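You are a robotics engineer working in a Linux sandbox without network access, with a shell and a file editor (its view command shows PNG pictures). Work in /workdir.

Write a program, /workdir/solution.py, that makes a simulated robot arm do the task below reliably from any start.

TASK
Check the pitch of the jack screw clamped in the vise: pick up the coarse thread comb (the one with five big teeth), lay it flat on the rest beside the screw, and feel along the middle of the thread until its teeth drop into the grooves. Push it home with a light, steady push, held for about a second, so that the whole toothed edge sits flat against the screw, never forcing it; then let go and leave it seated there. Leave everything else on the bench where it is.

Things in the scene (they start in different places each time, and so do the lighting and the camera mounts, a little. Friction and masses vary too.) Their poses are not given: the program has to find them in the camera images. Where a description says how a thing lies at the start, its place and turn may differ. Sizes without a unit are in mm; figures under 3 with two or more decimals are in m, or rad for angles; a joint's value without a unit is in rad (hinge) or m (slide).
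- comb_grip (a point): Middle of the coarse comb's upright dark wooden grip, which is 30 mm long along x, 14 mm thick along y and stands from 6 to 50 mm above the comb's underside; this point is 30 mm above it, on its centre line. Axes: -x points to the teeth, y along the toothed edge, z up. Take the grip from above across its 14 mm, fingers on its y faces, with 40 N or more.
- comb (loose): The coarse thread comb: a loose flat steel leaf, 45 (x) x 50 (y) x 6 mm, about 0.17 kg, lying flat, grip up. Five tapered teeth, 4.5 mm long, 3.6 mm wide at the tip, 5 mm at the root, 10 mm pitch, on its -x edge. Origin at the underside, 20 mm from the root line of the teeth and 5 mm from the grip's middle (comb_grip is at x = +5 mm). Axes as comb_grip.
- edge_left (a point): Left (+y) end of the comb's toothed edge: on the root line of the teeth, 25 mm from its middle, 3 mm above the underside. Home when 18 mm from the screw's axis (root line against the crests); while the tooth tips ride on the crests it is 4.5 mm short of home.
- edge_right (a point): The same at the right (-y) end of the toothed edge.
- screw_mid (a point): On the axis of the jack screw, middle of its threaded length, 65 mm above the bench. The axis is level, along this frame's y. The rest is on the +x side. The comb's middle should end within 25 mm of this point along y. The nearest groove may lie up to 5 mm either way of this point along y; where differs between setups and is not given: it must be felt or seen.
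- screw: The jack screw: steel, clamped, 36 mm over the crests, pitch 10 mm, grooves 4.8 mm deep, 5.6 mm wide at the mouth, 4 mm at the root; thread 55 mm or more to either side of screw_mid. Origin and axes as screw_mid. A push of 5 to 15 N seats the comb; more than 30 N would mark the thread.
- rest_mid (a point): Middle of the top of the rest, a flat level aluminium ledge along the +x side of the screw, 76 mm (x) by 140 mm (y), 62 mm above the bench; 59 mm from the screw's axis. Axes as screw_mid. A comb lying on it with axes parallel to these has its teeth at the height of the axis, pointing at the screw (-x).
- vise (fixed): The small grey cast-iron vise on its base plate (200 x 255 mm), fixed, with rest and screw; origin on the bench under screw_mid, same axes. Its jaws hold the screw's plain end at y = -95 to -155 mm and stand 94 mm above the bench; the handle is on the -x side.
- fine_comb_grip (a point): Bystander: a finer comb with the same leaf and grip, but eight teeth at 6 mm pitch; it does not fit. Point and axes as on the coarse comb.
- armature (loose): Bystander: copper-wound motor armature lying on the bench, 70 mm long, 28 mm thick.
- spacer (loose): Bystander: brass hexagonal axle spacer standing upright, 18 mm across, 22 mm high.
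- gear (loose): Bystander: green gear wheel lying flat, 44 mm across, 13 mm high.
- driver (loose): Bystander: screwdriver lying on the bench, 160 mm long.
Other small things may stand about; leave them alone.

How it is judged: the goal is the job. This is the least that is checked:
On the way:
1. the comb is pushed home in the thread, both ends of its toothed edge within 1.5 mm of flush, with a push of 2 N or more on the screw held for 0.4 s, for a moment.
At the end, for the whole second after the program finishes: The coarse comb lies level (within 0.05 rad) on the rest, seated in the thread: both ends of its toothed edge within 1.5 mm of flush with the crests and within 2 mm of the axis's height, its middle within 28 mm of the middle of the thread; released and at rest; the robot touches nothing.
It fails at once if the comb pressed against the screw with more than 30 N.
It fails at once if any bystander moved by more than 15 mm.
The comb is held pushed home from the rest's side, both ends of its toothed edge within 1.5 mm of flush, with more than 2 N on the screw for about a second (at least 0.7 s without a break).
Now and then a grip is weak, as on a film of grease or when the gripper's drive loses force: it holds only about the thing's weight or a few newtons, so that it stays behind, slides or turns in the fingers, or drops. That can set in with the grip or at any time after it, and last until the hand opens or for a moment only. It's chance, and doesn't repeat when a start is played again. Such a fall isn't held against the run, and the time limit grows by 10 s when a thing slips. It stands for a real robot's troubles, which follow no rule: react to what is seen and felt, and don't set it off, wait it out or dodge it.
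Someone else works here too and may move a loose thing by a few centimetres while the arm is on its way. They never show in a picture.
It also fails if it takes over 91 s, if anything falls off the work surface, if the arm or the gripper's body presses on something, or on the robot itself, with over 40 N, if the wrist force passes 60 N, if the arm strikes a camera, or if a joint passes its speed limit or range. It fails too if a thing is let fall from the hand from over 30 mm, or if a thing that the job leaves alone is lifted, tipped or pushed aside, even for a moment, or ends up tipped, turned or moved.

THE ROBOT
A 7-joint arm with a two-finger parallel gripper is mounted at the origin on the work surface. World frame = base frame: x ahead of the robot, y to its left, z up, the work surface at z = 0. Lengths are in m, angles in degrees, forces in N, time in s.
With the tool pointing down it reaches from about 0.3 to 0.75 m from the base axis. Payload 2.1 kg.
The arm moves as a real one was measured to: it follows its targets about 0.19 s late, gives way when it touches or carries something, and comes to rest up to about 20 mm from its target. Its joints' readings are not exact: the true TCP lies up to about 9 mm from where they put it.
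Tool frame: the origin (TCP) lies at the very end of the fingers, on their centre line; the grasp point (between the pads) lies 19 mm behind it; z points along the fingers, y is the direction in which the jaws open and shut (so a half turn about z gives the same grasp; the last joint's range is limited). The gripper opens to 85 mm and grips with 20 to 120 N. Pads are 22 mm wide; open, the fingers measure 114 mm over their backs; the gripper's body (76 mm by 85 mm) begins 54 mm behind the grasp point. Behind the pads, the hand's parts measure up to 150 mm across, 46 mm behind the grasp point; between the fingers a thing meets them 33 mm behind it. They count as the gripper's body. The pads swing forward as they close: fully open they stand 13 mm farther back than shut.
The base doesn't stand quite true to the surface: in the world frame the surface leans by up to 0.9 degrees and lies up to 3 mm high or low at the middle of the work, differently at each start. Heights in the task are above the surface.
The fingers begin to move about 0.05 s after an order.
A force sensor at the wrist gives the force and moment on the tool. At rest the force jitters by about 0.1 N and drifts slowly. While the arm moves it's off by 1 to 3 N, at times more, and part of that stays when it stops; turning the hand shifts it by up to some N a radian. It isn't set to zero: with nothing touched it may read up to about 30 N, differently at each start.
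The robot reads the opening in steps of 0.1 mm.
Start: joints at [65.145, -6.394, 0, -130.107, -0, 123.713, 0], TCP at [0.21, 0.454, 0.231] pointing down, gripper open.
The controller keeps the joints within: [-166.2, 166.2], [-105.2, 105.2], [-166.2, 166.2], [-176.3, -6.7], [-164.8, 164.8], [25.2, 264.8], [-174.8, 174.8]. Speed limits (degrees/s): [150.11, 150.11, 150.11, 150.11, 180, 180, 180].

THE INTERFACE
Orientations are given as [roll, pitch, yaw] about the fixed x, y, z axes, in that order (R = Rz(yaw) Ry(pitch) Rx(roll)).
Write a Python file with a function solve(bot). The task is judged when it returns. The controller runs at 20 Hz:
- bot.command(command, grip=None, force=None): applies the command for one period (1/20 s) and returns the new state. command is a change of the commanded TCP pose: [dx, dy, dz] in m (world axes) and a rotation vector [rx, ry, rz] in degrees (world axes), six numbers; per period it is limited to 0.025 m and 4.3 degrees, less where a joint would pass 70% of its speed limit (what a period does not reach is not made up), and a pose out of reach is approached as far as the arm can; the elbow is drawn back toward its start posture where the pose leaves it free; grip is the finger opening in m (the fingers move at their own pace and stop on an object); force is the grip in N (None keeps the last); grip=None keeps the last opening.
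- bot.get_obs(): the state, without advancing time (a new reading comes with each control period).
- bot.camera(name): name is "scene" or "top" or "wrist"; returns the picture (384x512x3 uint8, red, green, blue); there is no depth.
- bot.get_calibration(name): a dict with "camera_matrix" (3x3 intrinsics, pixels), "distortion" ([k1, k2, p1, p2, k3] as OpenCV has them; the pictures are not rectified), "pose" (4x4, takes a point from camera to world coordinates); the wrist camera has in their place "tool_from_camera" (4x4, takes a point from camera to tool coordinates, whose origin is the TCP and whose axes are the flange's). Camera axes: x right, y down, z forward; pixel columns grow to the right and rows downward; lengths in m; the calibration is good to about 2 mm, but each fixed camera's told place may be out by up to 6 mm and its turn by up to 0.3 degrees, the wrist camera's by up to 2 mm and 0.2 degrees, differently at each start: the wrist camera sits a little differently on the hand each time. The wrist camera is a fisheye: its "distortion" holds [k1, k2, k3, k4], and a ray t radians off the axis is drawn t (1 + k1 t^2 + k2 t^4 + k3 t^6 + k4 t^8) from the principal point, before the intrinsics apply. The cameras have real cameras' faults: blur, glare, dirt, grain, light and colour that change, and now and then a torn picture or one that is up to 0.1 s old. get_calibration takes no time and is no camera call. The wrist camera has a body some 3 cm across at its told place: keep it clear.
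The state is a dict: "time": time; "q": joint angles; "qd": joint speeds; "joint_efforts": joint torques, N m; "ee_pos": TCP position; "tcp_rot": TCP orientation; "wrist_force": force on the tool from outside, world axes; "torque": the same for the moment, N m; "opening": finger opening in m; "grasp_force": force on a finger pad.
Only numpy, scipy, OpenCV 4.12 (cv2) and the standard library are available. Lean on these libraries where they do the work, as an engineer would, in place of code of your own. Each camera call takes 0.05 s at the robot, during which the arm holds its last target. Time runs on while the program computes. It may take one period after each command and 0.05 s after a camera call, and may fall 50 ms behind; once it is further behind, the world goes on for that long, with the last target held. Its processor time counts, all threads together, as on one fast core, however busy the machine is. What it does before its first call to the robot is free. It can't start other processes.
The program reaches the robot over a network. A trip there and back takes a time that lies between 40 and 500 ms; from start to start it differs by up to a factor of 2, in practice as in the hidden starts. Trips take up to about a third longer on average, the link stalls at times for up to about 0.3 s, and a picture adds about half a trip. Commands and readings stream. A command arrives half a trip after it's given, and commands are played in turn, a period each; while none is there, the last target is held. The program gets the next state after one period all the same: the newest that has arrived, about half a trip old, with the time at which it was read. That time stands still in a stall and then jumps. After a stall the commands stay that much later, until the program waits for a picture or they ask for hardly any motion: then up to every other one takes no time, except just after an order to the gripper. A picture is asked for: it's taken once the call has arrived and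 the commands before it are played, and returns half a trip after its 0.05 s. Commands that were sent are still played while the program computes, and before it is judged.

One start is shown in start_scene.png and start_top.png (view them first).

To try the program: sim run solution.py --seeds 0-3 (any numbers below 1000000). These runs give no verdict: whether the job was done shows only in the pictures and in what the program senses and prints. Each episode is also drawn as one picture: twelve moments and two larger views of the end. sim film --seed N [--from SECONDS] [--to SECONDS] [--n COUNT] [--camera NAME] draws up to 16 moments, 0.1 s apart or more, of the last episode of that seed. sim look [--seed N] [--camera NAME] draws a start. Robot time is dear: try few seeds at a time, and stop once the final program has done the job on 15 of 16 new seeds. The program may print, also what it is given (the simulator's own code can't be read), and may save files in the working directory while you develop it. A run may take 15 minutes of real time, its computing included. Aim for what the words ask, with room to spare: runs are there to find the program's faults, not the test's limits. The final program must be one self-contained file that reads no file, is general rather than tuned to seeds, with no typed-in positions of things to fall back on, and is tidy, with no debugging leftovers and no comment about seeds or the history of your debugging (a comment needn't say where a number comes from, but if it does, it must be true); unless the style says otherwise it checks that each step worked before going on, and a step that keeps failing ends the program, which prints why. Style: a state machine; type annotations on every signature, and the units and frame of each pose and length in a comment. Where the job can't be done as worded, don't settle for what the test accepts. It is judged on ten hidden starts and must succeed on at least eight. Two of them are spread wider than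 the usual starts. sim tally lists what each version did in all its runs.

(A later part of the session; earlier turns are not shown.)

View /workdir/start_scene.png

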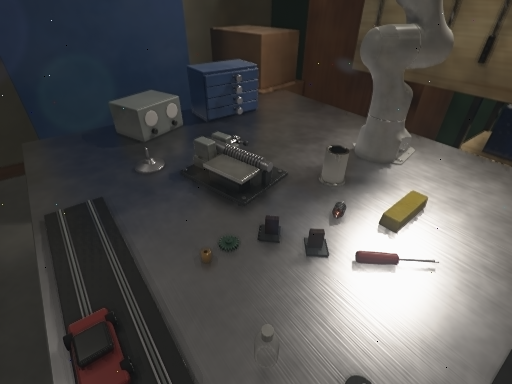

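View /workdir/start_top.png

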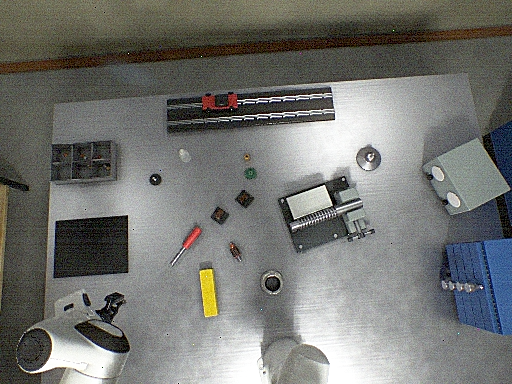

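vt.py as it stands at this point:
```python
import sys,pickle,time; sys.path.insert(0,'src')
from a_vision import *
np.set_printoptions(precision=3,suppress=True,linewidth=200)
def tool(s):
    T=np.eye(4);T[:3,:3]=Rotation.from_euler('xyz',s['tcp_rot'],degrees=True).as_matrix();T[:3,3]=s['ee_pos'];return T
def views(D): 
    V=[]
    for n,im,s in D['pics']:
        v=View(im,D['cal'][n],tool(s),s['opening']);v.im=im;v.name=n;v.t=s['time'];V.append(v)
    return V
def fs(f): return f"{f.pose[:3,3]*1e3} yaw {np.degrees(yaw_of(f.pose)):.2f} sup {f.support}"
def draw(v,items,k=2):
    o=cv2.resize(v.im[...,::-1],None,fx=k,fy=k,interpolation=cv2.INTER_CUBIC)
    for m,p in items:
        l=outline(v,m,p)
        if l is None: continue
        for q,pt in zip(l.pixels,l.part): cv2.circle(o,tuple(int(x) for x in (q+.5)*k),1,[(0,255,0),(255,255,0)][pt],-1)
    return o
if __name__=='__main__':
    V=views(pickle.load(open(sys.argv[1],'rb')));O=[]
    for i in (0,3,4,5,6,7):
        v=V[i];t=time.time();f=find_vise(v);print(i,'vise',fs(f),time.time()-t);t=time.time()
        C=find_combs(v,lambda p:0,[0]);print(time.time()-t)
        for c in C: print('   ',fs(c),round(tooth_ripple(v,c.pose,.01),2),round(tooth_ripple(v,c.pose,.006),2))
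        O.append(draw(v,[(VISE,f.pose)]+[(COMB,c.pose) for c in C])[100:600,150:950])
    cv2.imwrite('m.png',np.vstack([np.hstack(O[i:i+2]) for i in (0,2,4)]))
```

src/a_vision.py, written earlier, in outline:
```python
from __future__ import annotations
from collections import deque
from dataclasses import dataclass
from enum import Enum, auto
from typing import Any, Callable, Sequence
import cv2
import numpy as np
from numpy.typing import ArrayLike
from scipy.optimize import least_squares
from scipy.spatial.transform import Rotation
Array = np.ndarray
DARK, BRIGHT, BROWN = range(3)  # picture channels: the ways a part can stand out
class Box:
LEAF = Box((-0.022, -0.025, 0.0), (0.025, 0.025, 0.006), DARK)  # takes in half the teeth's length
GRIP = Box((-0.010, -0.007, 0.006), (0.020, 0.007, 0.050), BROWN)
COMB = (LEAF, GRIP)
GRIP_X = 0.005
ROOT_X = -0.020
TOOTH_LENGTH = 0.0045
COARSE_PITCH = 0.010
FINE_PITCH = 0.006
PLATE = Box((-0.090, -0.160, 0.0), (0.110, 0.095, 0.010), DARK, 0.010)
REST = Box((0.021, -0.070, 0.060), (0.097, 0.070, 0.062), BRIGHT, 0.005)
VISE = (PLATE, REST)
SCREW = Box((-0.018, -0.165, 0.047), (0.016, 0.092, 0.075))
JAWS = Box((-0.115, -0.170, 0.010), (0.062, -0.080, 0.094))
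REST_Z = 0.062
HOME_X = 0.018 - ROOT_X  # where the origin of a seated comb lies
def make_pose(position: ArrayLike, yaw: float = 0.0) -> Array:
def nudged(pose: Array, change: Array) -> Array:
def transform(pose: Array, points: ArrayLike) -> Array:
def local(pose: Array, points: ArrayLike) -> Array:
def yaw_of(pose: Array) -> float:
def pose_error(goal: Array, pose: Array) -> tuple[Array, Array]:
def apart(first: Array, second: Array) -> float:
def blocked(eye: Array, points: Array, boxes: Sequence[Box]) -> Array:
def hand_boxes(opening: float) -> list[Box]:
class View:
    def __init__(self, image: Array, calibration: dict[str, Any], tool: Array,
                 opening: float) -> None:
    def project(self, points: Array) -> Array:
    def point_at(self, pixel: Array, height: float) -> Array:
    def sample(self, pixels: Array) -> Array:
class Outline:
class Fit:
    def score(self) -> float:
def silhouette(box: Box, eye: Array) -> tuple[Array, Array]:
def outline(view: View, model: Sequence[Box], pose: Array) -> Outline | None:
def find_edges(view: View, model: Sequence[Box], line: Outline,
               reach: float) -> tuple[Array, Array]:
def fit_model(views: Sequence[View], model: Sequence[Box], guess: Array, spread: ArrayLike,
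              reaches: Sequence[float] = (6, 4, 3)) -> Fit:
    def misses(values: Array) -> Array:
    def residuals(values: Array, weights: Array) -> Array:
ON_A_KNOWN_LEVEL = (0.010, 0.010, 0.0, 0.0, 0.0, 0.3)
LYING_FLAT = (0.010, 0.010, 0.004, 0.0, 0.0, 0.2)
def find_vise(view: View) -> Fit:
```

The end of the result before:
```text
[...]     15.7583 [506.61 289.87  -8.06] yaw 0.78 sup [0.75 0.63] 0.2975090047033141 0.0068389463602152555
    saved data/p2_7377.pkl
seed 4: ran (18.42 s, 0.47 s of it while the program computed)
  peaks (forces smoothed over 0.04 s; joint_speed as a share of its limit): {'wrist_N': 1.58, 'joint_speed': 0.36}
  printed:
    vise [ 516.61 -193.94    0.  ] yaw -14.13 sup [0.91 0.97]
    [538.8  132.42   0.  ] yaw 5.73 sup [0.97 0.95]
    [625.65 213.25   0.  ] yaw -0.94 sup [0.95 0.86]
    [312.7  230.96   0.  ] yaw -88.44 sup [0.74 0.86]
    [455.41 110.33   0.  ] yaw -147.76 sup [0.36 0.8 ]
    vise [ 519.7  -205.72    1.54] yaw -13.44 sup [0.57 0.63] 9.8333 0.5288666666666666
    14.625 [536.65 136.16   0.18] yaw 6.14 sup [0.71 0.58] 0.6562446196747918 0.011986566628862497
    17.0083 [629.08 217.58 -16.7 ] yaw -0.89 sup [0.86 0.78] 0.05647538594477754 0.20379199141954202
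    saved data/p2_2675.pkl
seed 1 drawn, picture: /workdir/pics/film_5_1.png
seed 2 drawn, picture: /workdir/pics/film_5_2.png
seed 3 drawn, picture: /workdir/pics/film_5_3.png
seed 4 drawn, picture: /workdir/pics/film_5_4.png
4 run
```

```bash
cd /workdir; cat > v2.py <<'E'
from vt import *
rows=[]
for n in ('5937','9161','7377','2675'):
    D=pickle.load(open(f'data/p2_{n}.pkl','rb'));V=views(D);vs=find_vise(V[0]);O=[]
    print(n)
    for v,p in zip(V[1:3],D['pics'][1:3]):
        f=fit_model([v],VISE,vs.pose,(.015,.015,.015,0,0,.1),(10,6,3,3));print('  vise',fs(f),p[2]['tcp_rot'],np.abs(p[2]['qd']).max())
        g=fit_model([v],VISE,f.pose,(.015,.015,.015,.02,.02,.1),(3,3));print('     6',fs(g),Rotation.from_matrix(g.pose[:3,:3]).as_euler('xyz',degrees=True))
        O.append(draw(v,[(VISE,f.pose)],1)[:,56:456])
    g=fit_model(V[1:3],VISE,f.pose,(.015,.015,.015,.02,.02,.1),(6,3,3));print('  both',fs(g),Rotation.from_matrix(g.pose[:3,:3]).as_euler('xyz',degrees=True))
    for v in V[3:]:
        c=min(find_combs(v,lambda p:0,[0]),key=lambda c:apart(c.pose,v.tool));print('  comb',fs(c))
        c=fit_model([v],COMB,c.pose,(.01,.01,.02,0,0,.1),(3,3));print('      ',fs(c),tooth_ripple(v,c.pose,.01),tooth_ripple(v,c.pose,.006))
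        u=(v.project(c.pose[None,:3,3])[0]*4).astype(int)
        O.append(draw(v,[(COMB,c.pose)],4)[u[1]-172:u[1]+212,u[0]-192:u[0]+192])
    rows.append(np.hstack(O))
cv2.imwrite('m.png',np.vstack(rows))
E
python3 v2.py
```

View /workdir/m.png

```text
5937
  vise [ 604.067 -179.248  -11.628] yaw 15.77 sup [0.701 0.795] [-179.426   -0.825    0.928] 2.043287738261511
     6 [ 605.598 -185.965  -16.605] yaw 15.78 sup [0.635 0.913] [-2.903  0.597 15.785]
  vise [ 591.655 -162.935   -2.514] yaw 16.30 sup [0.705 0.953] [179.972  -1.048  15.881] 1.4573452231516648
     6 [ 592.323 -164.583    1.256] yaw 16.04 sup [0.648 0.975] [-2.895 -0.654 16.044]
  both [ 592.463 -164.655    2.154] yaw 16.24 sup [0.573 0.673] [-2.577 -0.595 16.236]
  comb [669.823 122.486   0.   ] yaw 113.19 sup [0.786 0.837]
       [671.907 120.032   9.677] yaw 112.48 sup [0.81  0.827] 0.338004339891294 0.024502743016697026
  comb [481.643 174.244   0.   ] yaw -10.07 sup [0.819 0.811]
       [482.166 174.289  -2.117] yaw -10.05 sup [0.83  0.785] 0.05743991686052675 0.0723010197807941
9161
  vise [ 433.801 -246.929   -7.139] yaw -12.57 sup [0.445 0.56 ] [-179.428   -0.826    0.928] 2.8412510859894553
     6 [ 432.035 -251.254   -6.172] yaw -13.17 sup [0.469 0.615] [ -3.287   0.825 -13.173]
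  vise [ 424.031 -240.063   -3.61 ] yaw -13.38 sup [0.564 0.951] [-179.34     0.555  -13.501] 2.338596239767717
     6 [ 425.434 -241.593   -0.646] yaw -13.84 sup [0.736 0.978] [ -1.88   -2.37  -13.842]
  both [ 425.67  -241.817   -5.219] yaw -13.93 sup [0.587 0.592] [ -2.442  -2.176 -13.932]
  comb [470.924 263.559   0.   ] yaw -144.69 sup [0.414 0.173]
       [471.107 264.191  -1.007] yaw -144.88 sup [0.411 0.16 ] 0.15652025207472903 0.053263898867739426
  comb [693.852 147.454   0.   ] yaw -13.67 sup [0.808 0.735]
       [694.004 147.252  -0.79 ] yaw -13.59 sup [0.816 0.729] 0.4255495736739317 0.0058624934956588255
7377
  vise [ 570.179 -185.675   -5.018] yaw 2.99 sup [0.799 0.872] [-179.429   -0.824    0.93 ] 2.481904504342798
     6 [ 569.945 -187.816   -4.285] yaw 2.85 sup [0.818 0.962] [-3.076  0.134  2.847]
  vise [ 560.375 -177.904   -2.958] yaw 3.74 sup [0.53  0.962] [-179.749   -0.618    4.181] 1.1890791067128343
     6 [ 562.406 -179.295    0.101] yaw 3.16 sup [0.838 0.981] [-2.456 -2.514  3.162]
  both [ 562.794 -179.323   -0.26 ] yaw 3.13 sup [0.732 0.649] [-2.667 -2.779  3.126]
  comb [618.088 191.814   0.   ] yaw 14.47 sup [0.874 0.685]
       [619.475 193.069  -6.765] yaw 13.90 sup [0.873 0.683] 0.044752347938379344 0.013480461507707386
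  comb [505.473 289.826   0.   ] yaw -0.11 sup [0.836 0.715]
       [505.243 289.614   1.021] yaw 0.25 sup [0.83  0.729] 0.4126704193761542 0.012505076606911783
2675
  vise [ 530.834 -210.261    1.656] yaw -13.59 sup [0.772 0.801] [-179.421   -0.822    0.923] 1.2797617503187768
     6 [ 529.219 -214.266    1.454] yaw -14.48 sup [0.749 0.916] [ -3.489   1.726 -14.484]
  vise [ 520.232 -205.602   -2.801] yaw -13.45 sup [0.761 0.964] [-179.53     0.128  -13.55 ] 1.3127789682515119
     6 [ 520.673 -206.944    1.457] yaw -13.93 sup [0.916 0.98 ] [ -1.956  -1.637 -13.925]
  both [ 520.552 -207.113    0.872] yaw -13.86 sup [0.648 0.646] [ -2.289  -1.449 -13.859]
  comb [535.396 137.011   0.   ] yaw 6.50 sup [0.919 0.699]
       [535.86  137.012  -1.645] yaw 7.19 sup [0.936 0.726] 0.6026715329899935 0.011231059803424896
  comb [624.632 215.924   0.   ] yaw 0.11 sup [0.947 0.621]
       [626.921 217.012  -9.312] yaw -0.82 sup [0.957 0.737] 0.05534343498958578 0.3347430814338412
```

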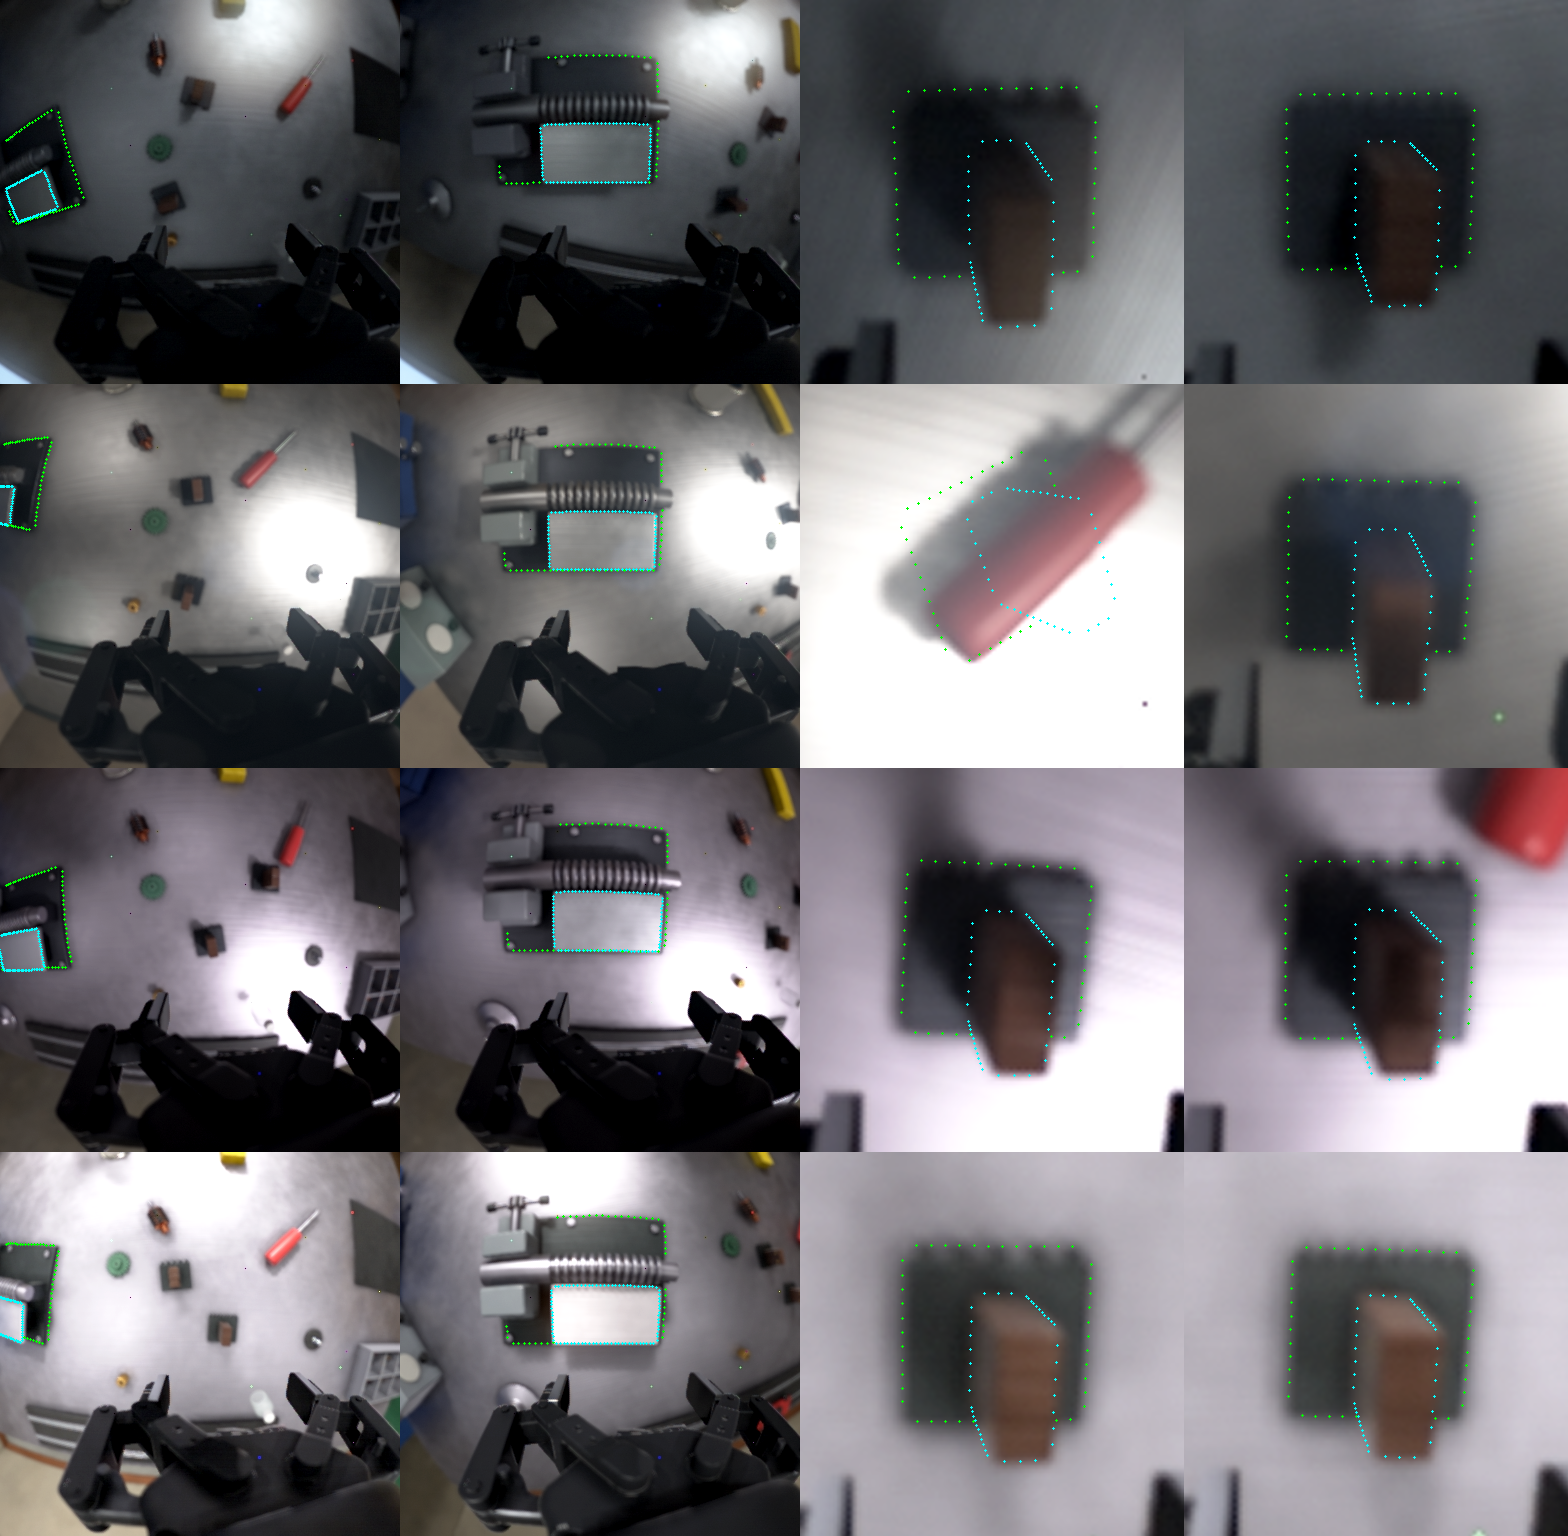

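```bash
cd /workdir; cat > v3.py <<'E'
from vt import *
import a_vision as A
O=[]
for n in ('p1_8742','p2_5937','p2_9161','p2_7377','p2_2675'):
    D=pickle.load(open(f'data/{n}.pkl','rb'));V=views(D);vs=find_vise(V[0]);print(n, D['cal']['wrist']['camera_matrix'][:2].ravel(), D['cal']['wrist']['tool_from_camera'][:3,3])
    for i,v in enumerate(V):
        if n[1]=='2' and i not in(0,2): continue
        if n[1]=='1' and i not in(0,1,7,8): continue
        f=fit_model([v],VISE,vs.pose,(.015,.015,.005,0,0,.1),(10,6,3,3))
        r=fit_model([v],[REST],f.pose,(.015,.015,0,0,0,.1),(3,3));p=fit_model([v],[PLATE],f.pose,(.015,.015,0,0,0,.1),(4,3))
        print('  ',v.name,fs(r),'plate in rest',local(r.pose,p.pose[:3,3])*1e3,p.support)
    v=V[2];o=cv2.resize((255*(v.im[...,::-1]/255)**.5).astype('u1'),None,fx=3,fy=3,interpolation=cv2.INTER_CUBIC)
    P=np.array([[x,y,z] for x in(-.011,.011) for y in(-.0427,.0427) for z in(-.013,-.0505)])
    for q in v.project(transform(v.tool,P)): cv2.circle(o,tuple(int(x) for x in (q+.5)*3),2,(0,0,255),-1)
    O.append(o[600:950,500:1250])
    if n=='p2_9161': X=np.hstack([cv2.resize(V[3].im[...,::-1],(750,562)),cv2.resize(cv2.cvtColor(np.clip(V[3].channels[...,2]*400+100,0,255).astype('u1'),8),(750,562))])
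cv2.imwrite('m.png',np.vstack([np.hstack(O[:2]),np.hstack(O[2:4]),X]))
# bundle on the gear's centre in the first probe
D=pickle.load(open('data/p1_8742.pkl','rb'));V=views(D)[2:9];U=[]
for v in V:
    im=v.im.astype(float);g=((im[...,1]-im[...,0])>22)&((im[...,1]-im[...,2])>8)
    _,_,st,c=cv2.connectedComponentsWithStats(g.astype('u1'));q=v.project(np.array([[.55,.1,.01]]))[0]
    c=c[st[:,4]>40];U.append(c[np.argmin(np.linalg.norm(c-q,axis=1))])
P0=[v.pose.copy() for v in V];TC=D['cal']['wrist']['tool_from_camera']
def res(x):
    r=[]
    for v,u in zip(V[1:],U[1:]):
        v.pose=nudged(v.tool,np.r_[0,0,0,x[3:6]])@TC; r+=list(v.project(x[None,:3])[0]-u)
    return np.array(r)
a=least_squares(lambda x:res(np.r_[x,0,0,0]),[.55,.1,.01]);print(a.x*1e3,a.fun)
a=least_squares(res,[.55,.1,.01,0,0,0]);print(a.x[:3]*1e3,np.degrees(a.x[3:]),a.fun)
E
python3 v3.py
```

View /workdir/m.png

```text
p1_8742 [212.116   0.    252.668   0.    212.38  190.9  ] [-0.068  0.024 -0.142]
   top [506.405 -41.808  -1.212] yaw -16.86 sup [0.983] plate in rest [ 3.323 -2.985  0.   ] [0.677]
   scene [496.056 -46.176  -1.454] yaw -16.54 sup [0.936] plate in rest [-0.217 -8.611  0.   ] [0.722]
   wrist [502.89  -52.364  -4.952] yaw -15.70 sup [0.971] plate in rest [ 4.067 -5.37   0.   ] [0.403]
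   wrist [502.837 -50.921  -3.824] yaw -15.65 sup [0.979] plate in rest [ 2.691 -5.256  0.   ] [0.347]
p2_5937 [212.116   0.    252.668   0.    212.38  190.9  ] [-0.068  0.024 -0.142]
   top [ 583.871 -138.827   -1.374] yaw 15.62 sup [0.982] plate in rest [ 1.651 -2.458  0.   ] [0.638]
   wrist [ 591.373 -162.401   -2.007] yaw 15.97 sup [0.967] plate in rest [ 1.729 -4.599  0.   ] [0.487]
p2_9161 [212.116   0.    252.668   0.    212.38  190.9  ] [-0.068  0.024 -0.142]
   top [ 431.232 -228.813   -2.066] yaw -14.10 sup [0.971] plate in rest [ 3.074 -3.988  0.   ] [0.66]
   wrist [ 424.005 -239.396   -3.403] yaw -13.79 sup [0.962] plate in rest [ 3.57  -4.001  0.   ] [0.604]
p2_7377 [212.116   0.    252.668   0.    212.38  190.9  ] [-0.068  0.024 -0.142]
   top [ 560.834 -168.5      2.001] yaw 3.62 sup [0.971] plate in rest [-0.237 -3.151  0.   ] [0.608]
   wrist [ 560.24  -177.249   -2.587] yaw 3.30 sup [0.98] plate in rest [ 3.526 -4.736  0.   ] [0.665]
p2_2675 [212.116   0.    252.668   0.    212.38  190.9  ] [-0.068  0.024 -0.142]
   top [ 517.344 -193.736   -4.768] yaw -14.81 sup [0.981] plate in rest [ 4.132 -4.245  0.   ] [0.661]
   wrist [ 520.239 -204.84    -2.43 ] yaw -14.01 sup [0.978] plate in rest [ 2.01  -3.532  0.   ] [0.495]
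[546.16  108.808   5.909] [ 5.929 -0.125 -0.928 -1.238 -3.448 -1.229 -0.628 -0.975  1.419  2.354  0.264  2.383]
[546.251 114.226  14.766] [2.796 0.782 0.582] [ 3.068 -0.263 -1.118 -0.106 -1.35   1.663  0.906 -0.46  -0.727 -0.498 -0.933 -0.488]
```

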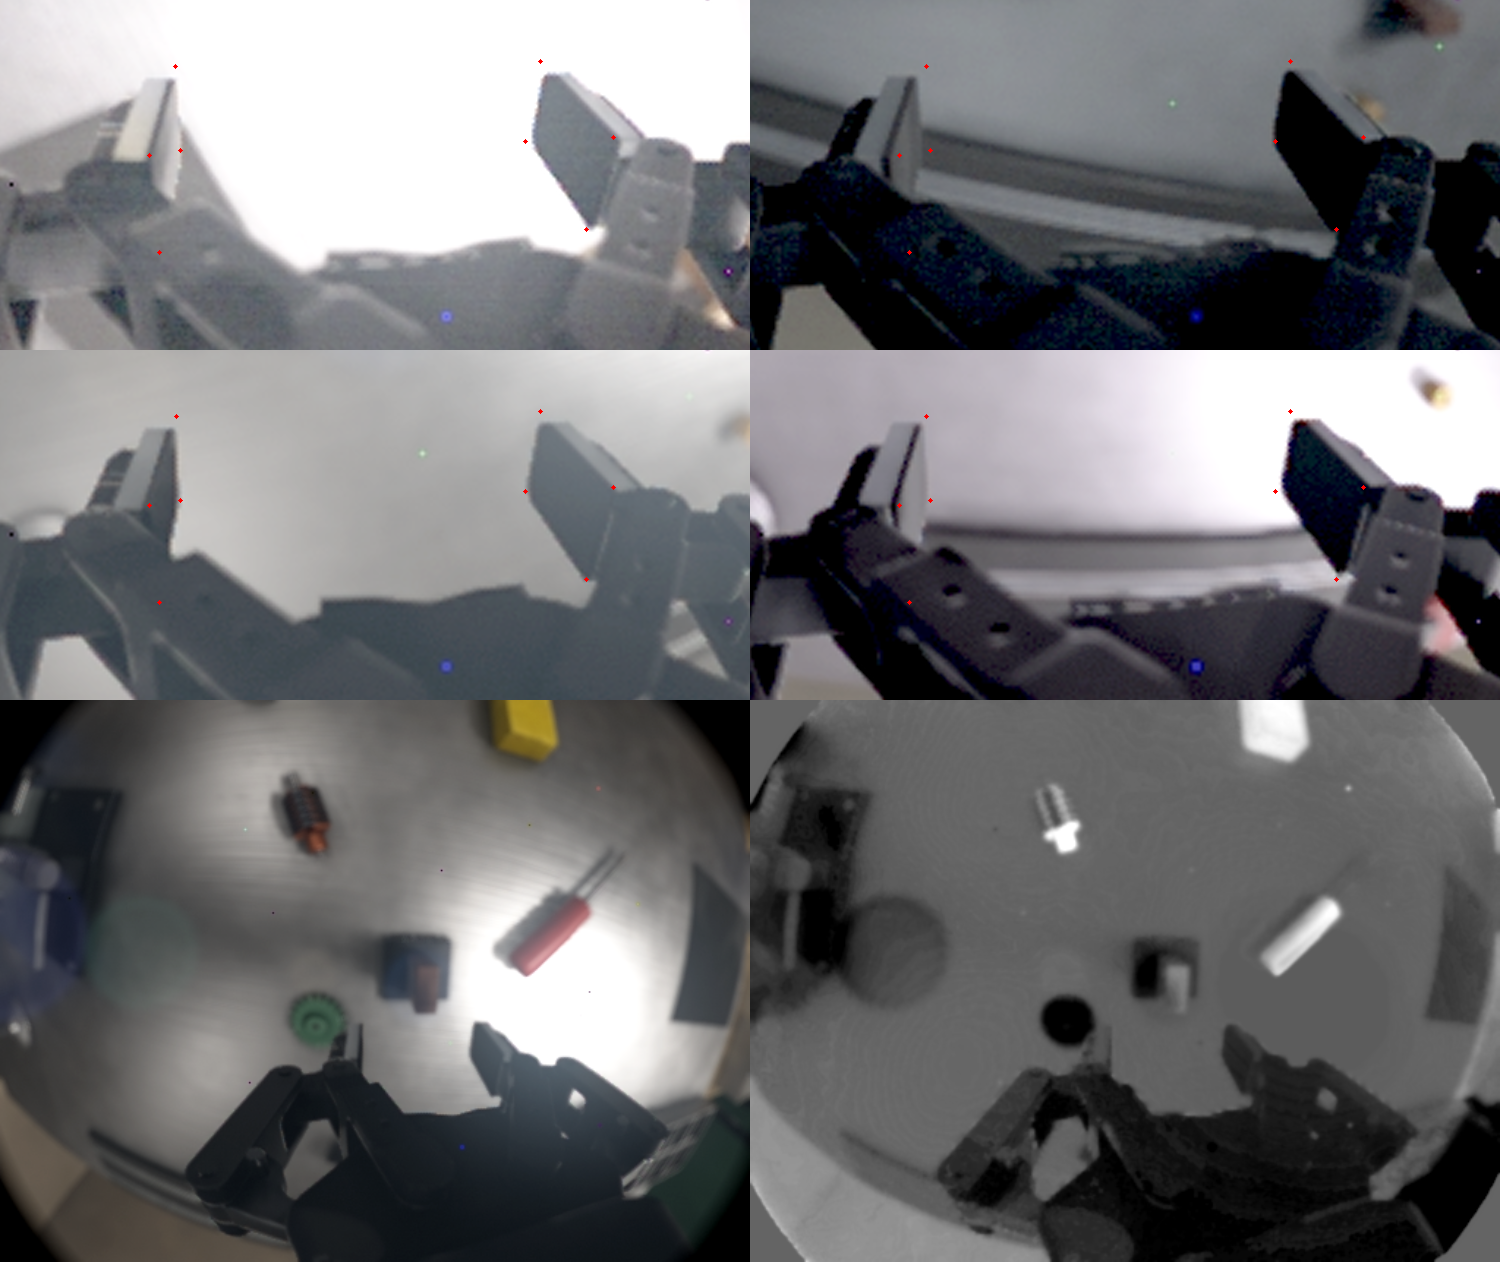

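```bash
cd /workdir; cat > v4.py <<'E'
from vt import *
import a_vision as A
items=[]
for n in ('p1_8742','p2_5937','p2_9161','p2_7377','p2_2675'):
    D=pickle.load(open(f'data/{n}.pkl','rb'));V=views(D);vs=find_vise(V[0])
    for i in ((0,1,2) if n[1]=='2' else (0,1,3,4,6,7,8)):
        items.append([n,V[i],fit_model([V[i]],VISE,vs.pose,(.015,.015,.01,0,0,.1),(10,6,3,3)).pose])
d=np.array([-.09,-.16,0,.11,.095,.01])
for it in range(5):
    A.VISE=M=(Box(tuple(d[:3]),tuple(d[3:]),DARK,.01),REST);L=[]
    for n,v,p in items:
        l=outline(v,M,p);L.append((l,*find_edges(v,M,l,4 if it<3 else 3)))
    def res(x):
        r=[];e=d+np.r_[x[0],x[1],0,x[2],x[3],x[4]]*1e-3
        for k,((n,v,p),(l,E,w)) in enumerate(zip(items,L)):
            y=x[5+8*k:13+8*k];P=l.points.copy();m=l.part==0;P[m]=(P[m]-d[:3])/(d[3:]-d[:3])*(e[3:]-e[:3])+e[:3]
            q=nudged(p,y[:6]*1e-3)
            r+=[w*(np.sum((v.project(transform(q,P))-E)*l.normals,1)+y[6:][l.part]),y[6:]*3]
            if v.name!='wrist': r+=[q[2,:2]/.01,q[2,3:]/.005]
        return np.concatenate(r)
    x=least_squares(res,np.zeros(5+8*len(items)),loss='cauchy',f_scale=.7,max_nfev=8).x
    d=d+np.r_[x[0],x[1],0,x[2],x[3],x[4]]*1e-3;print(d*1e3)
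    for k,I in enumerate(items): I[2]=nudged(I[2],x[5+8*k:11+8*k]*1e-3)
for k,(n,v,p) in enumerate(items): print(n,v.name,p[:3,3]*1e3,Rotation.from_matrix(p[:3,:3]).as_euler('zyx',degrees=True)[::-1],x[11+8*k:13+8*k])
E
OPENBLAS_NUM_THREADS=2 python3 v4.py
```

```text
[ -89.719 -160.926    0.     113.023   93.848   10.789]
[ -89.122 -165.82     0.     113.727   92.905   11.686]
[ -88.381 -165.575    0.     113.858   92.119   11.575]
[ -88.209 -165.499    0.     113.659   91.87    11.46 ]
[ -87.3   -162.468    0.     113.183   91.272   12.189]
p1_8742 top [506.2   -40.837   0.363] [  0.188  -0.029 -17.087] [ 0.507 -0.133]
p1_8742 scene [493.443 -48.807  -0.014] [ -1.16    1.967 -16.291] [-0.197  0.168]
p1_8742 wrist [507.099 -50.246   6.852] [  0.062  -0.987 -16.3  ] [-0.058  0.107]
p1_8742 wrist [506.574 -48.194   6.904] [  0.075   0.089 -16.335] [-0.09   0.101]
p1_8742 wrist [506.606 -49.286   4.352] [ -0.247  -0.773 -16.02 ] [-0.065  0.605]
p1_8742 wrist [502.373 -54.521   0.536] [ -1.094  -0.962 -16.014] [-0.216  0.304]
p1_8742 wrist [501.351 -53.519   3.044] [ -1.077  -0.664 -15.87 ] [-0.899 -0.072]
p2_5937 top [ 582.242 -137.883    1.695] [ 0.204  0.423 15.37 ] [ 0.243 -0.349]
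p2_5937 wrist [ 597.993 -162.602    4.882] [-3.197 -0.438 15.754] [ 0.165 -0.166]
p2_5937 wrist [ 590.896 -163.099    2.326] [-0.861 -0.001 15.866] [-0.014 -0.348]
p2_9161 top [ 430.821 -228.212    0.543] [  0.03    0.076 -14.067] [ 0.048 -0.203]
p2_9161 wrist [ 433.093 -244.004   -1.039] [ -3.363   1.585 -13.408] [ 0.057 -0.135]
p2_9161 wrist [ 424.555 -239.858    1.267] [ -0.53   -1.101 -13.923] [-0.47 -0.87]
p2_7377 top [ 553.21  -164.547   25.132] [-0.114  0.817  3.309] [-0.056 -0.572]
p2_7377 wrist [ 568.368 -178.989    2.069] [-2.306 -0.22   2.854] [-0.044 -0.049]
p2_7377 wrist [ 560.861 -177.859    1.839] [-0.641 -1.19   3.14 ] [ 0.055 -0.679]
p2_2675 top [ 514.989 -190.935    7.322] [  0.072  -0.293 -14.827] [ 0.068 -0.331]
p2_2675 wrist [ 528.964 -205.38     7.441] [ -2.594   1.94  -14.357] [-0.034  0.247]
p2_2675 wrist [ 519.694 -205.31     2.444] [ -0.612  -0.16  -14.069] [0.03 0.05]
```

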